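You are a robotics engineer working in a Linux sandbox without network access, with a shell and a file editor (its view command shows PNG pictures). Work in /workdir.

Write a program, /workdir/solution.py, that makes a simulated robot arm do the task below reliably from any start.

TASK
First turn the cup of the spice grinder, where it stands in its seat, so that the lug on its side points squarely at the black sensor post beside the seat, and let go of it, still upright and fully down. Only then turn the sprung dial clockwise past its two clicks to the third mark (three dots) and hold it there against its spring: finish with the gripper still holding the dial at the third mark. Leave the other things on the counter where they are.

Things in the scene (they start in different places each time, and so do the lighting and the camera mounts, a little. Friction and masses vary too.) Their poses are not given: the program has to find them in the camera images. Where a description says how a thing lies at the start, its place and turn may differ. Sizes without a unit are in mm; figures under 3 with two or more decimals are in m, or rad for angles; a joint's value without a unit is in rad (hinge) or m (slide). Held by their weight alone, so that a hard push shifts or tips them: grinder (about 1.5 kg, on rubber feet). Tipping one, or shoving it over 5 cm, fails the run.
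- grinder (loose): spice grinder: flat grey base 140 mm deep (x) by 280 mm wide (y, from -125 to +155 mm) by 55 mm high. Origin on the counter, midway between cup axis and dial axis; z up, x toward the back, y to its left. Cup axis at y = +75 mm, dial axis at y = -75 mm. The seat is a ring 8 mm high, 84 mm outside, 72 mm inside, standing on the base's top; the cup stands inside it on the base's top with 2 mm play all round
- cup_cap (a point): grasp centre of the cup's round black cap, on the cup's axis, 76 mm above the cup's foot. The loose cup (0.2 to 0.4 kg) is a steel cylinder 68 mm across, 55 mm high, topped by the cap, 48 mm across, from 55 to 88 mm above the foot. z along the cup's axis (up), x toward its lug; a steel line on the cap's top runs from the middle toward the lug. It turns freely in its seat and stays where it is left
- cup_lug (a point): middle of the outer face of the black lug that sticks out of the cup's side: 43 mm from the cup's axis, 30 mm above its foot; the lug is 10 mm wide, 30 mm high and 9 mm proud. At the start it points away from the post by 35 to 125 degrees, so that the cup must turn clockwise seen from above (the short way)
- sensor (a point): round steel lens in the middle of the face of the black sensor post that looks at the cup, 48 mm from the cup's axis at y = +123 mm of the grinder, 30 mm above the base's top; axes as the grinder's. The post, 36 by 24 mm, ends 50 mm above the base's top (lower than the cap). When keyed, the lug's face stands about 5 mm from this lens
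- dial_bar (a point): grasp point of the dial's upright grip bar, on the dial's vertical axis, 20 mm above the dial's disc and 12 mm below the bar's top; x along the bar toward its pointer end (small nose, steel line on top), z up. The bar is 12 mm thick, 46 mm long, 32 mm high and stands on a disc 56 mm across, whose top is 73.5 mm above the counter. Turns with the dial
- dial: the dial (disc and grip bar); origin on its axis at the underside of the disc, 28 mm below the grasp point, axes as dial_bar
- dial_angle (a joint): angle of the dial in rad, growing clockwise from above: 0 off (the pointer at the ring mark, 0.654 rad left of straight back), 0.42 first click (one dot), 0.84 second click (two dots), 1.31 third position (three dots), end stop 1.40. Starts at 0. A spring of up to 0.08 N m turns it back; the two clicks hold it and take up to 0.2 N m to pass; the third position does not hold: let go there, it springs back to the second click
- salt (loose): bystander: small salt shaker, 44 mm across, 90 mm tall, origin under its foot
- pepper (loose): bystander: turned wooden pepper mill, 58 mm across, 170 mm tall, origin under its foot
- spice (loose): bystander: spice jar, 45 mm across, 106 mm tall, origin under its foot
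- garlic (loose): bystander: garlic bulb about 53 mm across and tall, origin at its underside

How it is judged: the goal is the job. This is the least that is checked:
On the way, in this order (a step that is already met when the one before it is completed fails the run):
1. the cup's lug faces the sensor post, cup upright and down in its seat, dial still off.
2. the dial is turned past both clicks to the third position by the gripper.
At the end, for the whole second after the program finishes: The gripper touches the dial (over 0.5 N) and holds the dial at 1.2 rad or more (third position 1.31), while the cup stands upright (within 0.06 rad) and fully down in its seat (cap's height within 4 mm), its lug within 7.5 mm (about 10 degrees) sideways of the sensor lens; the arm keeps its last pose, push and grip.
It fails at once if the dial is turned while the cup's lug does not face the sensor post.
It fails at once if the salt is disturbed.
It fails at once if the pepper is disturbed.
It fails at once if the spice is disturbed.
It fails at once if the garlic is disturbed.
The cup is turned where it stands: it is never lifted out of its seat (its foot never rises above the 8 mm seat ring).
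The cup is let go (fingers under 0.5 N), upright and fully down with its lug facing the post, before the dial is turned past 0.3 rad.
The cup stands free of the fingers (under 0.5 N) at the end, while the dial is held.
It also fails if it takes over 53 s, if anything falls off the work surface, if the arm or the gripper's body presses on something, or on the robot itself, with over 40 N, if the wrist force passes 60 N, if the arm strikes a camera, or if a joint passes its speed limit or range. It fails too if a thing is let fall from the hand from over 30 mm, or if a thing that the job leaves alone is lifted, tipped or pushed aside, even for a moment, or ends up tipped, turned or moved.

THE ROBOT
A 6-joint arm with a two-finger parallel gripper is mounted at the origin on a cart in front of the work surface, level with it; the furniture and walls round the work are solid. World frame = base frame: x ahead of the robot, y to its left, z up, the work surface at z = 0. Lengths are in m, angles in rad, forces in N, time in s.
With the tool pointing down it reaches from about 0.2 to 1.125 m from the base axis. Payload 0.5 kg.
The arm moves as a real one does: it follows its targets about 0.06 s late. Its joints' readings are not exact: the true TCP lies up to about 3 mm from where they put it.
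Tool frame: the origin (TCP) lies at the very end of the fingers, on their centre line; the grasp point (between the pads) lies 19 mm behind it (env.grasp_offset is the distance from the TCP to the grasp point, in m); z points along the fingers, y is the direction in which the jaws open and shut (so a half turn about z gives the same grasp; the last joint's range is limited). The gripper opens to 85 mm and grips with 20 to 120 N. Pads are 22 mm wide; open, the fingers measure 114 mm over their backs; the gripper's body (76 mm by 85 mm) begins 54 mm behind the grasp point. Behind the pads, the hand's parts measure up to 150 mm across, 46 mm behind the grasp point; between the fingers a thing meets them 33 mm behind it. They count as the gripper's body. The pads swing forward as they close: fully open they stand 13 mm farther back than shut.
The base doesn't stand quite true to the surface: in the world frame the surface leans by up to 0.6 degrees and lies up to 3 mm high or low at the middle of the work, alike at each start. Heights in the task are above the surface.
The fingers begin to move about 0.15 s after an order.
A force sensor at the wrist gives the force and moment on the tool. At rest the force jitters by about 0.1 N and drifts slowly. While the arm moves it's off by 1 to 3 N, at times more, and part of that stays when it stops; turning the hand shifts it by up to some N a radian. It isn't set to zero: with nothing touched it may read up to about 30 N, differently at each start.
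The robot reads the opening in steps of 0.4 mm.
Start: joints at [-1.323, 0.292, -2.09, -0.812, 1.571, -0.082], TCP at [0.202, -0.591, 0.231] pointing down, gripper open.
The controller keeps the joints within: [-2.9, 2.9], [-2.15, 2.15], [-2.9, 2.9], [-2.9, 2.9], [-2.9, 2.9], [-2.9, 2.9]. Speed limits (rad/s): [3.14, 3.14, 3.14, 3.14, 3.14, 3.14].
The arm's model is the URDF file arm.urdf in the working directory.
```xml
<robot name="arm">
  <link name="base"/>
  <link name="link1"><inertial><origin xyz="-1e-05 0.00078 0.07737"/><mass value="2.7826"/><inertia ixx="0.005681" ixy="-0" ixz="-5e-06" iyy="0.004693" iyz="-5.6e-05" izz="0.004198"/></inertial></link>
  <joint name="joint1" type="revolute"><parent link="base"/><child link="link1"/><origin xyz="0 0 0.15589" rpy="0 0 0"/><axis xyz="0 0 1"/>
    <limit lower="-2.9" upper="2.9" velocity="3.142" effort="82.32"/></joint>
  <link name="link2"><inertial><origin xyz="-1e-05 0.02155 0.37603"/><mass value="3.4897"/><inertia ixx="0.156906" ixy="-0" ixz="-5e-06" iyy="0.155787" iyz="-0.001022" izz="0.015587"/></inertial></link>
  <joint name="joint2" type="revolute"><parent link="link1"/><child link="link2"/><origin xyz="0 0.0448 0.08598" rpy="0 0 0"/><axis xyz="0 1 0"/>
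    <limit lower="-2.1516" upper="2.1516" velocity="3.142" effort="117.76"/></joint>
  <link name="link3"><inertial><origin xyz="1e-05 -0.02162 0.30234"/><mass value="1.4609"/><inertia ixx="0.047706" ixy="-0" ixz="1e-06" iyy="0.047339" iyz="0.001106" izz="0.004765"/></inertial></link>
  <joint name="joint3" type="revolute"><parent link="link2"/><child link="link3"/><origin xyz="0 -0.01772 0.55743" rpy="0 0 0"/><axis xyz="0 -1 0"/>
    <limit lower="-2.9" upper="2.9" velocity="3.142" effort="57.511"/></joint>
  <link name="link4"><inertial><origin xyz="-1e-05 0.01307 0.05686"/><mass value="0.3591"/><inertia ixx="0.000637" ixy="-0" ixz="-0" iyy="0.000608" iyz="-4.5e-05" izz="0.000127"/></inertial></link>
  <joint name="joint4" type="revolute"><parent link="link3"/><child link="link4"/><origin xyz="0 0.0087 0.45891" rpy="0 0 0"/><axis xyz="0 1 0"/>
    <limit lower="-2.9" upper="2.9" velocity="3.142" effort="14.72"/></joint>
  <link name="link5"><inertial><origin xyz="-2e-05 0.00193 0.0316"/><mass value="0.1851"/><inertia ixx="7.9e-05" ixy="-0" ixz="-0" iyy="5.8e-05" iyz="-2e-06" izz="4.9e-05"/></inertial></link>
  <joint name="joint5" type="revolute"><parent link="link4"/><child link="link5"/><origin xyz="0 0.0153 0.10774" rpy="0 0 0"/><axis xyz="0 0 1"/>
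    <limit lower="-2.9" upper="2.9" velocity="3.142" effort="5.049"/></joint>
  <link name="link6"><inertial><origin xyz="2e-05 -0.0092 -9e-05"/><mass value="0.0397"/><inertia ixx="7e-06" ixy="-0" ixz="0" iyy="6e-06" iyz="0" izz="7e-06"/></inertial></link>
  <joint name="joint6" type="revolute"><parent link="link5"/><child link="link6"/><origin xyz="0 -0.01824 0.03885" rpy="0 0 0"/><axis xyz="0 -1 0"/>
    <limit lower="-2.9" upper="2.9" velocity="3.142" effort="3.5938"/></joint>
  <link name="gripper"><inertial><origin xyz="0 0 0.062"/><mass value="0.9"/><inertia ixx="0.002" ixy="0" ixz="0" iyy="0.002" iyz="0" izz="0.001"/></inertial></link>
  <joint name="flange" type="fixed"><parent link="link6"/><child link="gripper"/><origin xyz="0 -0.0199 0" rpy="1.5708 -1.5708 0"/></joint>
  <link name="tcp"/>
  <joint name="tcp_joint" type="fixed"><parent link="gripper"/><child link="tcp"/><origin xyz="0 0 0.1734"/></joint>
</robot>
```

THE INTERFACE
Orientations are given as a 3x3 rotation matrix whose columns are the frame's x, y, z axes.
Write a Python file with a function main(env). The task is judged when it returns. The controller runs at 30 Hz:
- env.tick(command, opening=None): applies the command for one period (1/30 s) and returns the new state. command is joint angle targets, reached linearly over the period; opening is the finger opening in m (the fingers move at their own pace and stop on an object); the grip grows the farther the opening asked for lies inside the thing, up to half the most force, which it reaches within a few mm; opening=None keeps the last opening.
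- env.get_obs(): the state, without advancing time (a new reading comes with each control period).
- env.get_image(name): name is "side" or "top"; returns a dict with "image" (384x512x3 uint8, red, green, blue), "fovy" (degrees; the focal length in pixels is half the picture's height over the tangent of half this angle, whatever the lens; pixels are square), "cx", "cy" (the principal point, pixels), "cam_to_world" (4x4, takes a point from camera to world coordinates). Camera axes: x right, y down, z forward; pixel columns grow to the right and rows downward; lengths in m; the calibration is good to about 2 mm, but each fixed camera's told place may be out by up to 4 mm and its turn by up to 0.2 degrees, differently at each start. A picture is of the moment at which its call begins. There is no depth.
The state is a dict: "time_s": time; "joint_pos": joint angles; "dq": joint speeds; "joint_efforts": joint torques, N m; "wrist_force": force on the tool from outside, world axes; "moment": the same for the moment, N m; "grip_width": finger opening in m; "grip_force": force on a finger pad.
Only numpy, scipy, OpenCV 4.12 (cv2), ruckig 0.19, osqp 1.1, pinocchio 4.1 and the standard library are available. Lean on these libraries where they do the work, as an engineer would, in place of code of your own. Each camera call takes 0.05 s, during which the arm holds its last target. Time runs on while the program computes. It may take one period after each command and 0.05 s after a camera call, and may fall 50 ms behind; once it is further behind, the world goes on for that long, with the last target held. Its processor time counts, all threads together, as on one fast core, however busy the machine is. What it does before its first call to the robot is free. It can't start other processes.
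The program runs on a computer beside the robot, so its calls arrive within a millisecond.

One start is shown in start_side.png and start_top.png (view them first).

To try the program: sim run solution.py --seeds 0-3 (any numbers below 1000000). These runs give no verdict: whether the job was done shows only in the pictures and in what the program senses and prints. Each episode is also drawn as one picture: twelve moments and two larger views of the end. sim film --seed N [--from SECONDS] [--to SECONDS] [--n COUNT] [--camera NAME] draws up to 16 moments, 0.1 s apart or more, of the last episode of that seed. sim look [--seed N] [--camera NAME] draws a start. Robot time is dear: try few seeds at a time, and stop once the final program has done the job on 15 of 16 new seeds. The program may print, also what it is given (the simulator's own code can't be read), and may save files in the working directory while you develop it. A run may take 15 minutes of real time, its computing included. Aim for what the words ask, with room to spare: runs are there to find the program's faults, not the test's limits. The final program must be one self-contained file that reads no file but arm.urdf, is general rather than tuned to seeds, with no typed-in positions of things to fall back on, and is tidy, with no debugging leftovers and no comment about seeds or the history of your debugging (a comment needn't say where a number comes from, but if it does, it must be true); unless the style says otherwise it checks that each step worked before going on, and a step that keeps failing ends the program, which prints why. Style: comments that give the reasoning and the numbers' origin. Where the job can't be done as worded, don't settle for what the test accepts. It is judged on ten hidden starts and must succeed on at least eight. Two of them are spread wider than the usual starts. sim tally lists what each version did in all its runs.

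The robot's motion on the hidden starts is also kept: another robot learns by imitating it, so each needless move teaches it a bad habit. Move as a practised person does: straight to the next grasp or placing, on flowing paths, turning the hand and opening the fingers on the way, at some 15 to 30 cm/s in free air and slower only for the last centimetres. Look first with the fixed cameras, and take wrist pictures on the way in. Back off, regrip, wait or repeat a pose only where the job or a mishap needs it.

View /workdir/start_side.png

View /workdir/start_top.png

```bash
cd /workdir; ls -la; cat arm.urdf | head -50; sim --help; nproc; python -V
```

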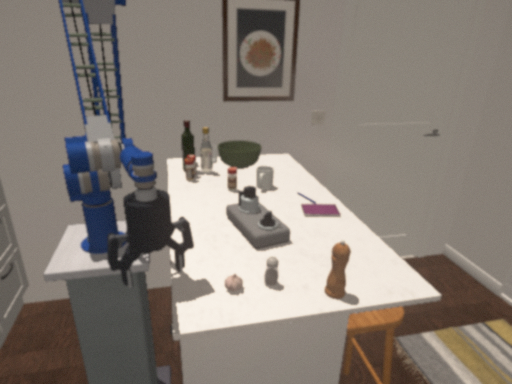

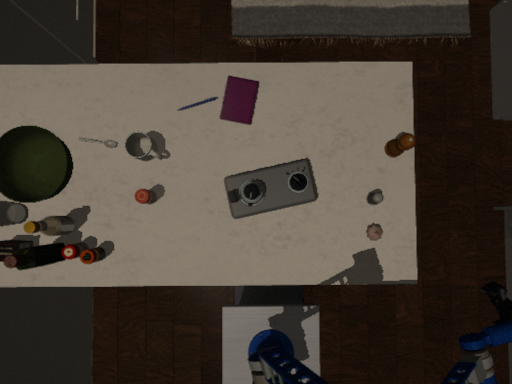

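```text
total 552
drwxr-xr-x  3 agent agent   4096 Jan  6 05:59 .
drwxr-xr-x 23 root  root    4096 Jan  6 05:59 ..
-rw-r--r--  1 agent agent   3021 Jan  1  1970 arm.urdf
drwxr-xr-x  2 agent agent   4096 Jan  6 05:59 pics
-rw-r--r--  1 agent agent 281018 Jan  1  1970 start_side.png
-rw-r--r--  1 agent agent 264993 Jan  1  1970 start_top.png
<robot name="arm">
  <link name="base"/>
  <link name="link1"><inertial><origin xyz="-1e-05 0.00078 0.07737"/><mass value="2.7826"/><inertia ixx="0.005681" ixy="-0" ixz="-5e-06" iyy="0.004693" iyz="-5.6e-05" izz="0.004198"/></inertial></link>
  <joint name="joint1" type="revolute"><parent link="base"/><child link="link1"/><origin xyz="0 0 0.15589" rpy="0 0 0"/><axis xyz="0 0 1"/>
    <limit lower="-2.9" upper="2.9" velocity="3.142" effort="82.32"/></joint>
  <link name="link2"><inertial><origin xyz="-1e-05 0.02155 0.37603"/><mass value="3.4897"/><inertia ixx="0.156906" ixy="-0" ixz="-5e-06" iyy="0.155787" iyz="-0.001022" izz="0.015587"/></inertial></link>
  <joint name="joint2" type="revolute"><parent link="link1"/><child link="link2"/><origin xyz="0 0.0448 0.08598" rpy="0 0 0"/><axis xyz="0 1 0"/>
    <limit lower="-2.1516" upper="2.1516" velocity="3.142" effort="117.76"/></joint>
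  <link name="link3"><inertial><origin xyz="1e-05 -0.02162 0.30234"/><mass value="1.4609"/><inertia ixx="0.047706" ixy="-0" ixz="1e-06" iyy="0.047339" iyz="0.001106" izz="0.004765"/></inertial></link>
  <joint name="joint3" type="revolute"><parent link="link2"/><child link="link3"/><origin xyz="0 -0.01772 0.55743" rpy="0 0 0"/><axis xyz="0 -1 0"/>
    <limit lower="-2.9" upper="2.9" velocity="3.142" effort="57.511"/></joint>
  <link name="link4"><inertial><origin xyz="-1e-05 0.01307 0.05686"/><mass value="0.3591"/><inertia ixx="0.000637" ixy="-0" ixz="-0" iyy="0.000608" iyz="-4.5e-05" izz="0.000127"/></inertial></link>
  <joint name="joint4" type="revolute"><parent link="link3"/><child link="link4"/><origin xyz="0 0.0087 0.45891" rpy="0 0 0"/><axis xyz="0 1 0"/>
    <limit lower="-2.9" upper="2.9" velocity="3.142" effort="14.72"/></joint>
  <link name="link5"><inertial><origin xyz="-2e-05 0.00193 0.0316"/><mass value="0.1851"/><inertia ixx="7.9e-05" ixy="-0" ixz="-0" iyy="5.8e-05" iyz="-2e-06" izz="4.9e-05"/></inertial></link>
  <joint name="joint5" type="revolute"><parent link="link4"/><child link="link5"/><origin xyz="0 0.0153 0.10774" rpy="0 0 0"/><axis xyz="0 0 1"/>
    <limit lower="-2.9" upper="2.9" velocity="3.142" effort="5.049"/></joint>
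  <link name="link6"><inertial><origin xyz="2e-05 -0.0092 -9e-05"/><mass value="0.0397"/><inertia ixx="7e-06" ixy="-0" ixz="0" iyy="6e-06" iyz="0" izz="7e-06"/></inertial></link>
  <joint name="joint6" type="revolute"><parent link="link5"/><child link="link6"/><origin xyz="0 -0.01824 0.03885" rpy="0 0 0"/><axis xyz="0 -1 0"/>
    <limit lower="-2.9" upper="2.9" velocity="3.142" effort="3.5938"/></joint>
  <link name="gripper"><inertial><origin xyz="0 0 0.062"/><mass value="0.9"/><inertia ixx="0.002" ixy="0" ixz="0" iyy="0.002" iyz="0" izz="0.001"/></inertial></link>
  <joint name="flange" type="fixed"><parent link="link6"/><child link="gripper"/><origin xyz="0 -0.0199 0" rpy="1.5708 -1.5708 0"/></joint>
  <link name="tcp"/>
  <joint name="tcp_joint" type="fixed"><parent link="gripper"/><child link="tcp"/><origin xyz="0 0 0.1734"/></joint>
</robot>usage: sim [-h] {run,look,film,tally} ...

positional arguments:
  {run,look,film,tally}

options:
  -h, --help            show this help message and exit
4
Python 3.13.15
```

```bash
cd /workdir; sim run --help; sim look --help; sim film --help; for s in 0 1 2 3; do sim look --seed $s; done; ls pics; python -c "import matplotlib; print(matplotlib.__version__)"; pip list 2>/dev/null
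```

```bash
cd /workdir; python -c "
import cv2,numpy as np
a=cv2.imread('start_top.png')[140:240,210:335];b=cv2.imread('start_side.png')[165:265,200:325]
cv2.imwrite('/tmp/z.png',np.hstack([cv2.resize(x,None,fx=7,fy=7,interpolation=cv2.INTER_CUBIC) for x in (a,b)]))"
```

View /tmp/z.png

```text
usage: sim run [-h] [--seeds SEEDS] [--film] program

positional arguments:
  program

options:
  -h, --help     show this help message and exit
  --seeds SEEDS
  --film
usage: sim look [-h] [--seed SEED] [--camera CAMERA]

options:
  -h, --help       show this help message and exit
  --seed SEED
  --camera CAMERA
usage: sim film [-h] [--seed SEED] [--from START] [--to STOP] [--n N]
                [--camera CAMERA]

options:
  -h, --help       show this help message and exit
  --seed SEED
  --from START
  --to STOP
  --n N
  --camera CAMERA
picture: /workdir/pics/look_1.png
picture: /workdir/pics/look_2.png
picture: /workdir/pics/look_3.png
picture: /workdir/pics/look_4.png
look_1.png
look_2.png
look_3.png
look_4.png
Traceback (most recent call last):
  File "<string>", line 1, in <module>
    import matplotlib; print(matplotlib.__version__)
    ^^^^^^^^^^^^^^^^^
ModuleNotFoundError: No module named 'matplotlib'
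```

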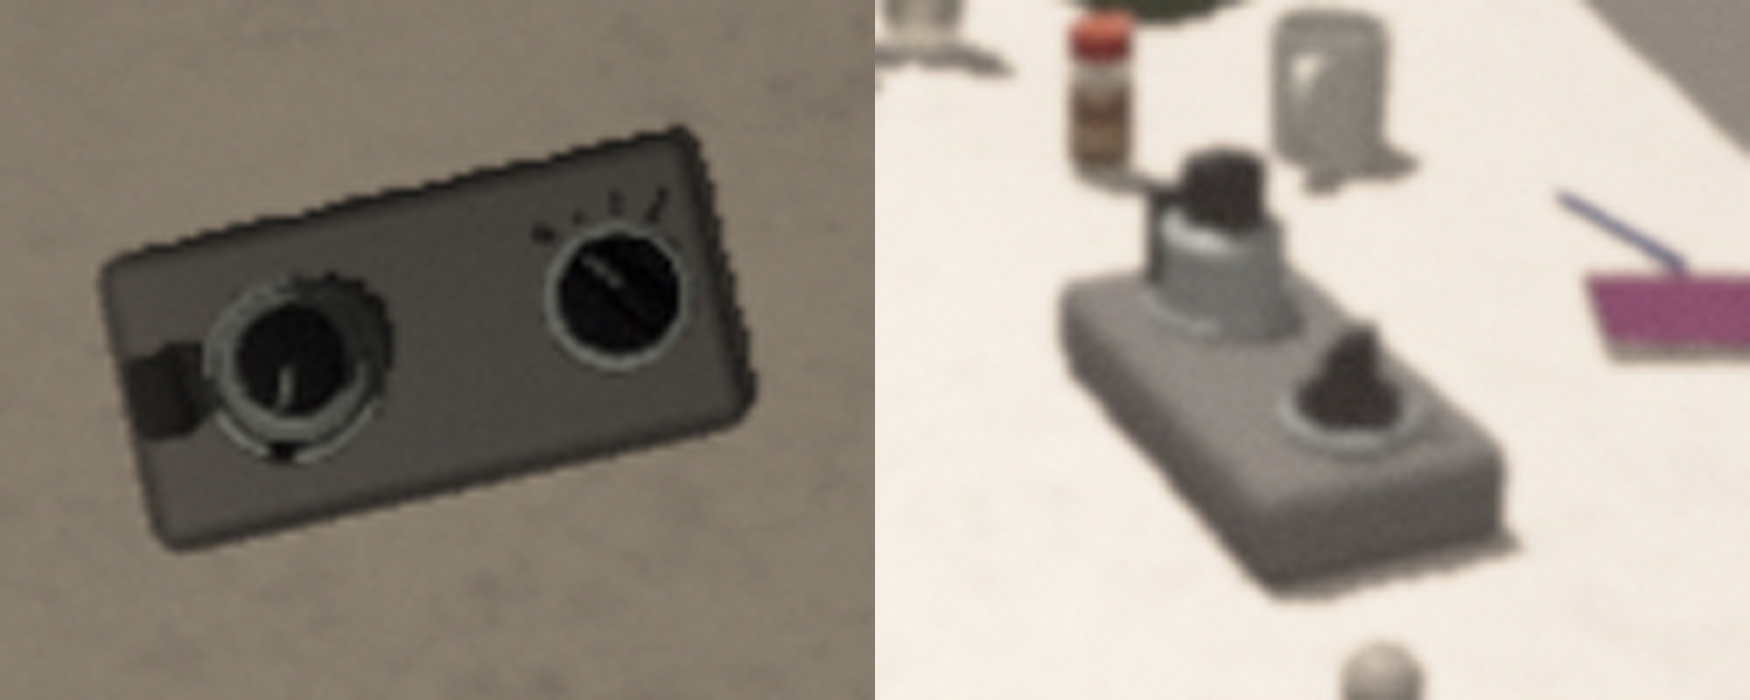

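View /workdir/pics/look_1.png

View /workdir/pics/look_2.png

```bash
cd /workdir; python -c "
import cv2,glob
for f in sorted(glob.glob('pics/*')): print(f,cv2.imread(f).shape)"
```

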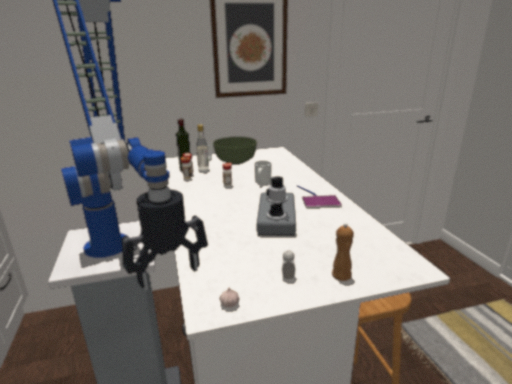

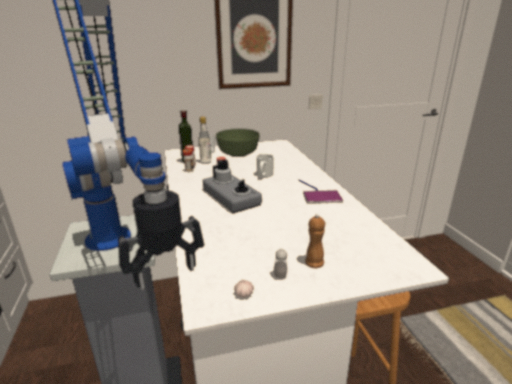

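```text
pics/look_1.png (384, 512, 3)
pics/look_2.png (384, 512, 3)
pics/look_3.png (384, 512, 3)
pics/look_4.png (384, 512, 3)
```

```bash
cd /workdir; mkdir -p dev/data; cat > dev/cap.py <<'E'
import numpy as np, pickle, time
def main(env):
    o=env.get_obs(); print(o, env.grasp_offset, [a for a in dir(env) if a[0]!='_'])
    d={'obs':o,'top':[env.get_image('top') for _ in range(4)],'side':[env.get_image('side') for _ in range(2)]}
    for n in('top','side'): print({k:v for k,v in d[n][0].items() if k!='image'})
    pickle.dump(d,open('/workdir/dev/data/c_%d.pkl'%time.time_ns(),'wb'))
E
time sim run dev/cap.py --seeds 0-5; ls -la dev/data
```

```text
seed 0: ran (1.6 s)
  peaks (forces smoothed over 0.04 s; joint_speed as a share of its limit): {'wrist_N': 0.05, 'joint_speed': 0.0}
  printed:
    {'time_s': 0.0, 'joint_pos': array([-1.32280707,  0.29268868, -2.09173837, -0.81106719,  1.57080103,
           -0.08180449]), 'dq': array([ 4.36436375e-04, -1.10956053e-04, -2.17642481e-03, -9.06967374e-06,
           -1.86606823e-03, -3.97789371e-04]), 'joint_efforts': array([ 8.10466709e-02, -2.28813085e+01,  9.18050126e+00, -1.75873859e+00,
           -2.52823575e-03,  2.68183543e-03]), 'wrist_force': array([ 2.76308988,  5.33884588, -8.94436464]), 'moment': array([ 0.1785259 , -0.01019662,  0.04968882]), 'grip_force': 0.0, 'grip_width': 0.08532000000000001} 0.0187 ['PlanningError', 'get_image', 'get_obs', 'grasp_offset', 'tick']
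    {'fovy': 47.96053872982168, 'cx': 263.8748648318181, 'cy': 193.2087639116595, 'cam_to_world': array([[ 0.00411544, -0.99779435,  0.06625323,  0.45406166],
           [-0.99995895, -0.00464105, -0.00778135,  0.03324811],
           [ 0.00807167, -0.06621849, -0.9977725 ,  1.41276222],
           [ 0.        ,  0.        ,  0.        ,  1.        ]])}
    {'fovy': 55.558280354942305, 'cx': 256.77932251927075, 'cy': 197.81207546797845, 'cam_to_world': array([[ 0.9623429 , -0.1289906 ,  0.23928553,  0.21190449],
           [-0.27110017, -0.39057246,  0.87974874, -1.15489321],
           [-0.02002098, -0.91149031, -0.41083401,  0.64210708],
           [ 0.        ,  0.        ,  0.        ,  1.        ]])}
seed 1: ran (1.6 s)
  peaks (forces smoothed over 0.04 s; joint_speed as a share of its limit): {'wrist_N': 0.05, 'joint_speed': 0.0}
  printed:
    {'time_s': 0.0, 'joint_pos': array([-1.32280499,  0.29269058, -2.09174128, -0.81106926,  1.57080162,
           -0.08179898]), 'dq': array([-0.0004632 ,  0.00052322, -0.00198455,  0.00047823,  0.00063733,
            0.00073734]), 'joint_efforts': array([ 8.24983724e-02, -2.28900869e+01,  9.18381455e+00, -1.75774442e+00,
            4.86931235e-03,  6.23810724e-03]), 'wrist_force': array([ 0.80282996, -5.06958053, -2.30588314]), 'moment': array([0.0186216 , 0.00146929, 0.01209813]), 'grip_force': 0.0, 'grip_width': 0.08532000000000001} 0.0187 ['PlanningError', 'get_image', 'get_obs', 'grasp_offset', 'tick']
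    {'fovy': 47.96053872982168, 'cx': 263.8748648318181, 'cy': 193.2087639116595, 'cam_to_world': array([[-0.01935862, -0.99895095,  0.04150002,  0.45630606],
           [-0.99972262,  0.01878333, -0.01420795,  0.02178434],
           [ 0.01341354, -0.04176355, -0.99903748,  1.40993511],
           [ 0.        ,  0.        ,  0.        ,  1.        ]])}
    {'fovy': 55.558280354942305, 'cx': 256.77932251927075, 'cy': 197.81207546797845, 'cam_to_world': array([[ 0.96667931, -0.12104608,  0.22556366,  0.22947414],
           [-0.2558135 , -0.42402372,  0.86877116, -1.1495478 ],
           [-0.009517  , -0.89752534, -0.44086018,  0.66500272],
           [ 0.        ,  0.        ,  0.        ,  1.        ]])}
seed 2: ran (1.6 s)
  peaks (forces smoothed over 0.04 s; joint_speed as a share of its limit): {'wrist_N': 0.05, 'joint_speed': 0.0}
  printed:
    {'time_s': 0.0, 'joint_pos': array([-1.32280219,  0.29269066, -2.09173994, -0.81106738,  1.57079936,
           -0.08179731]), 'dq': array([-6.25426943e-04, -2.89020672e-04, -4.63401915e-05,  1.00175281e-03,
            6.95945245e-06, -1.35437791e-03]), 'joint_efforts': array([ 8.10707198e-02, -2.28959878e+01,  9.18023965e+00, -1.75887205e+00,
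           -1.92079781e-03, -4.81811563e-03]), 'wrist_force': array([-0.20633708, -1.94834906, -7.67046362]), 'moment': array([ 0.04294926, -0.11482309,  0.02887496]), 'grip_force': 0.0, 'grip_width': 0.08532000000000001} 0.0187 ['PlanningError', 'get_image', 'get_obs', 'grasp_offset', 'tick']
    {'fovy': 47.96053872982168, 'cx': 263.8748648318181, 'cy': 193.2087639116595, 'cam_to_world': array([[-0.02909795, -0.99760787,  0.06270441,  0.44087488],
           [-0.99957427,  0.02890613, -0.00396429,  0.01538594],
           [ 0.00214227, -0.06279307, -0.99802427,  1.43663992],
           [ 0.        ,  0.        ,  0.        ,  1.        ]])}
    {'fovy': 55.558280354942305, 'cx': 256.77932251927075, 'cy': 197.81207546797845, 'cam_to_world': array([[ 0.96567563, -0.12077358,  0.2299659 ,  0.23399003],
           [-0.25919128, -0.38994385,  0.88360833, -1.15586596],
           [-0.01704275, -0.91288418, -0.40786273,  0.65976765],
           [ 0.        ,  0.        ,  0.        ,  1.        ]])}
seed 3: ran (1.6 s)
  peaks (forces smoothed over 0.04 s; joint_speed as a share of its limit): {'wrist_N': 0.05, 'joint_speed': 0.0}
  printed:
    {'time_s': 0.0, 'joint_pos': array([-1.32280421,  0.29269028, -2.09174202, -0.81106762,  1.57080442,
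           -0.08180008]), 'dq': array([-0.00083967,  0.00094389, -0.00073126,  0.00126072, -0.00103832,
           -0.00104887]), 'joint_efforts': array([ 7.54677425e-02, -2.29059020e+01,  9.17873149e+00, -1.75136161e+00,
            1.23821066e-03, -9.55936475e-04]), 'wrist_force': array([ 2.51385482, -0.01840752,  0.21855139]), 'moment': array([-0.00669414, -0.03156488,  0.02423008]), 'grip_force': 0.0, 'grip_width': 0.08532000000000001} 0.0187 ['PlanningError', 'get_image', 'get_obs', 'grasp_offset', 'tick']
    {'fovy': 47.96053872982168, 'cx': 263.8748648318181, 'cy': 193.2087639116595, 'cam_to_world': array([[-0.01259242, -0.99870072,  0.04937928,  0.45634912],
           [-0.99991851,  0.01247349, -0.00271595,  0.01480557],
           [ 0.00209649, -0.04940945, -0.99877641,  1.43195322],
           [ 0.        ,  0.        ,  0.        ,  1.        ]])}
    {'fovy': 55.558280354942305, 'cx': 256.77932251927075, 'cy': 197.81207546797845, 'cam_to_world': array([[ 0.96653434, -0.08495543,  0.24206185,  0.21158958],
           [-0.25519311, -0.41486729,  0.87336224, -1.15923878],
           [ 0.02622668, -0.90590712, -0.42266352,  0.6561784 ],
           [ 0.        ,  0.        ,  0.        ,  1.        ]])}
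seed 4: ran (1.6 s)
  peaks (forces smoothed over 0.04 s; joint_speed as a share of its limit): {'wrist_N': 0.05, 'joint_speed': 0.0}
  printed:
    {'time_s': 0.0, 'joint_pos': array([-1.3228045 ,  0.29269067, -2.09174053, -0.81106595,  1.57080206,
           -0.08180022]), 'dq': array([-3.56293637e-04,  6.01953388e-04, -1.24366368e-03, -4.83284512e-05,
           -1.38176897e-03, -8.83312266e-05]), 'joint_efforts': array([ 7.99032435e-02, -2.29011820e+01,  9.17870151e+00, -1.75621731e+00,
           -7.90767021e-03, -3.65924118e-03]), 'wrist_force': array([-6.2470061 , -0.51493698, -1.89396536]), 'moment': array([-0.0272657 ,  0.17019986,  0.05319924]), 'grip_force': 0.0, 'grip_width': 0.08532000000000001} 0.0187 ['PlanningError', 'get_image', 'get_obs', 'grasp_offset', 'tick']
    {'fovy': 47.96053872982168, 'cx': 263.8748648318181, 'cy': 193.2087639116595, 'cam_to_world': array([[-0.03159104, -0.99716382,  0.06831045,  0.45808124],
           [-0.99941667,  0.03062739, -0.01510882,  0.02026538],
           [ 0.0129738 , -0.0687479 , -0.9975497 ,  1.40741325],
           [ 0.        ,  0.        ,  0.        ,  1.        ]])}
    {'fovy': 55.558280354942305, 'cx': 256.77932251927075, 'cy': 197.81207546797845, 'cam_to_world': array([[ 0.96486269, -0.09223472,  0.24603404,  0.21858464],
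           [-0.26192552, -0.41195371,  0.87274805, -1.14758555],
           [ 0.02085696, -0.90652462, -0.42163739,  0.66551701],
           [ 0.        ,  0.        ,  0.        ,  1.        ]])}
seed 5: ran (1.6 s)
  peaks (forces smoothed over 0.04 s; joint_speed as a share of its limit): {'wrist_N': 0.05, 'joint_speed': 0.0}
  printed:
    {'time_s': 0.0, 'joint_pos': array([-1.32280405,  0.29268846, -2.09174107, -0.81107079,  1.57080245,
           -0.08180284]), 'dq': array([ 0.00013939,  0.00166688, -0.00150787, -0.00062876, -0.00038037,
           -0.00041824]), 'joint_efforts': array([ 8.05654146e-02, -2.29134514e+01,  9.17199632e+00, -1.75313181e+00,
           -9.70440875e-03,  3.12073024e-03]), 'wrist_force': array([ 1.23342767, -6.28381647, -1.22443882]), 'moment': array([-0.43427339, -0.04964605, -0.18882598]), 'grip_force': 0.0, 'grip_width': 0.08532000000000001} 0.0187 ['PlanningError', 'get_image', 'get_obs', 'grasp_offset', 'tick']
    {'fovy': 47.96053872982168, 'cx': 263.8748648318181, 'cy': 193.2087639116595, 'cam_to_world': array([[-0.01850839, -0.99709028,  0.07394873,  0.43192744],
           [-0.99979025,  0.0178083 , -0.0101154 ,  0.02099963],
           [ 0.00876907, -0.07412044, -0.99721074,  1.43687901],
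           [ 0.        ,  0.        ,  0.        ,  1.        ]])}
    {'fovy': 55.558280354942305, 'cx': 256.77932251927075, 'cy': 197.81207546797845, 'cam_to_world': array([[ 0.97065955, -0.11577564,  0.21075111,  0.24150167],
           [-0.23969224, -0.39597451,  0.88642643, -1.15964252],
           [-0.01917452, -0.91093369, -0.41210697,  0.64981445],
           [ 0.        ,  0.        ,  0.        ,  1.        ]])}
6 run
total 20768
drwxr-xr-x 2 agent agent    4096 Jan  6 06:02 .
drwxr-xr-x 3 agent agent    4096 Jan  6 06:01 ..
-rw-r--r-- 1 agent agent 3541117 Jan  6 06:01 c_1799215319685940764.pkl
-rw-r--r-- 1 agent agent 3541117 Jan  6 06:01 c_1799215319713423064.pkl
-rw-r--r-- 1 agent agent 3541117 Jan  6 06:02 c_1799215320074541085.pkl
-rw-r--r-- 1 agent agent 3541117 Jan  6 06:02 c_1799215326925695236.pkl
-rw-r--r-- 1 agent agent 3541117 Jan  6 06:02 c_1799215337340497833.pkl
-rw-r--r-- 1 agent agent 3541117 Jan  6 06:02 c_1799215337430310143.pkl

real	0m40.510s
user	0m0.077s
sys	0m0.038s
```

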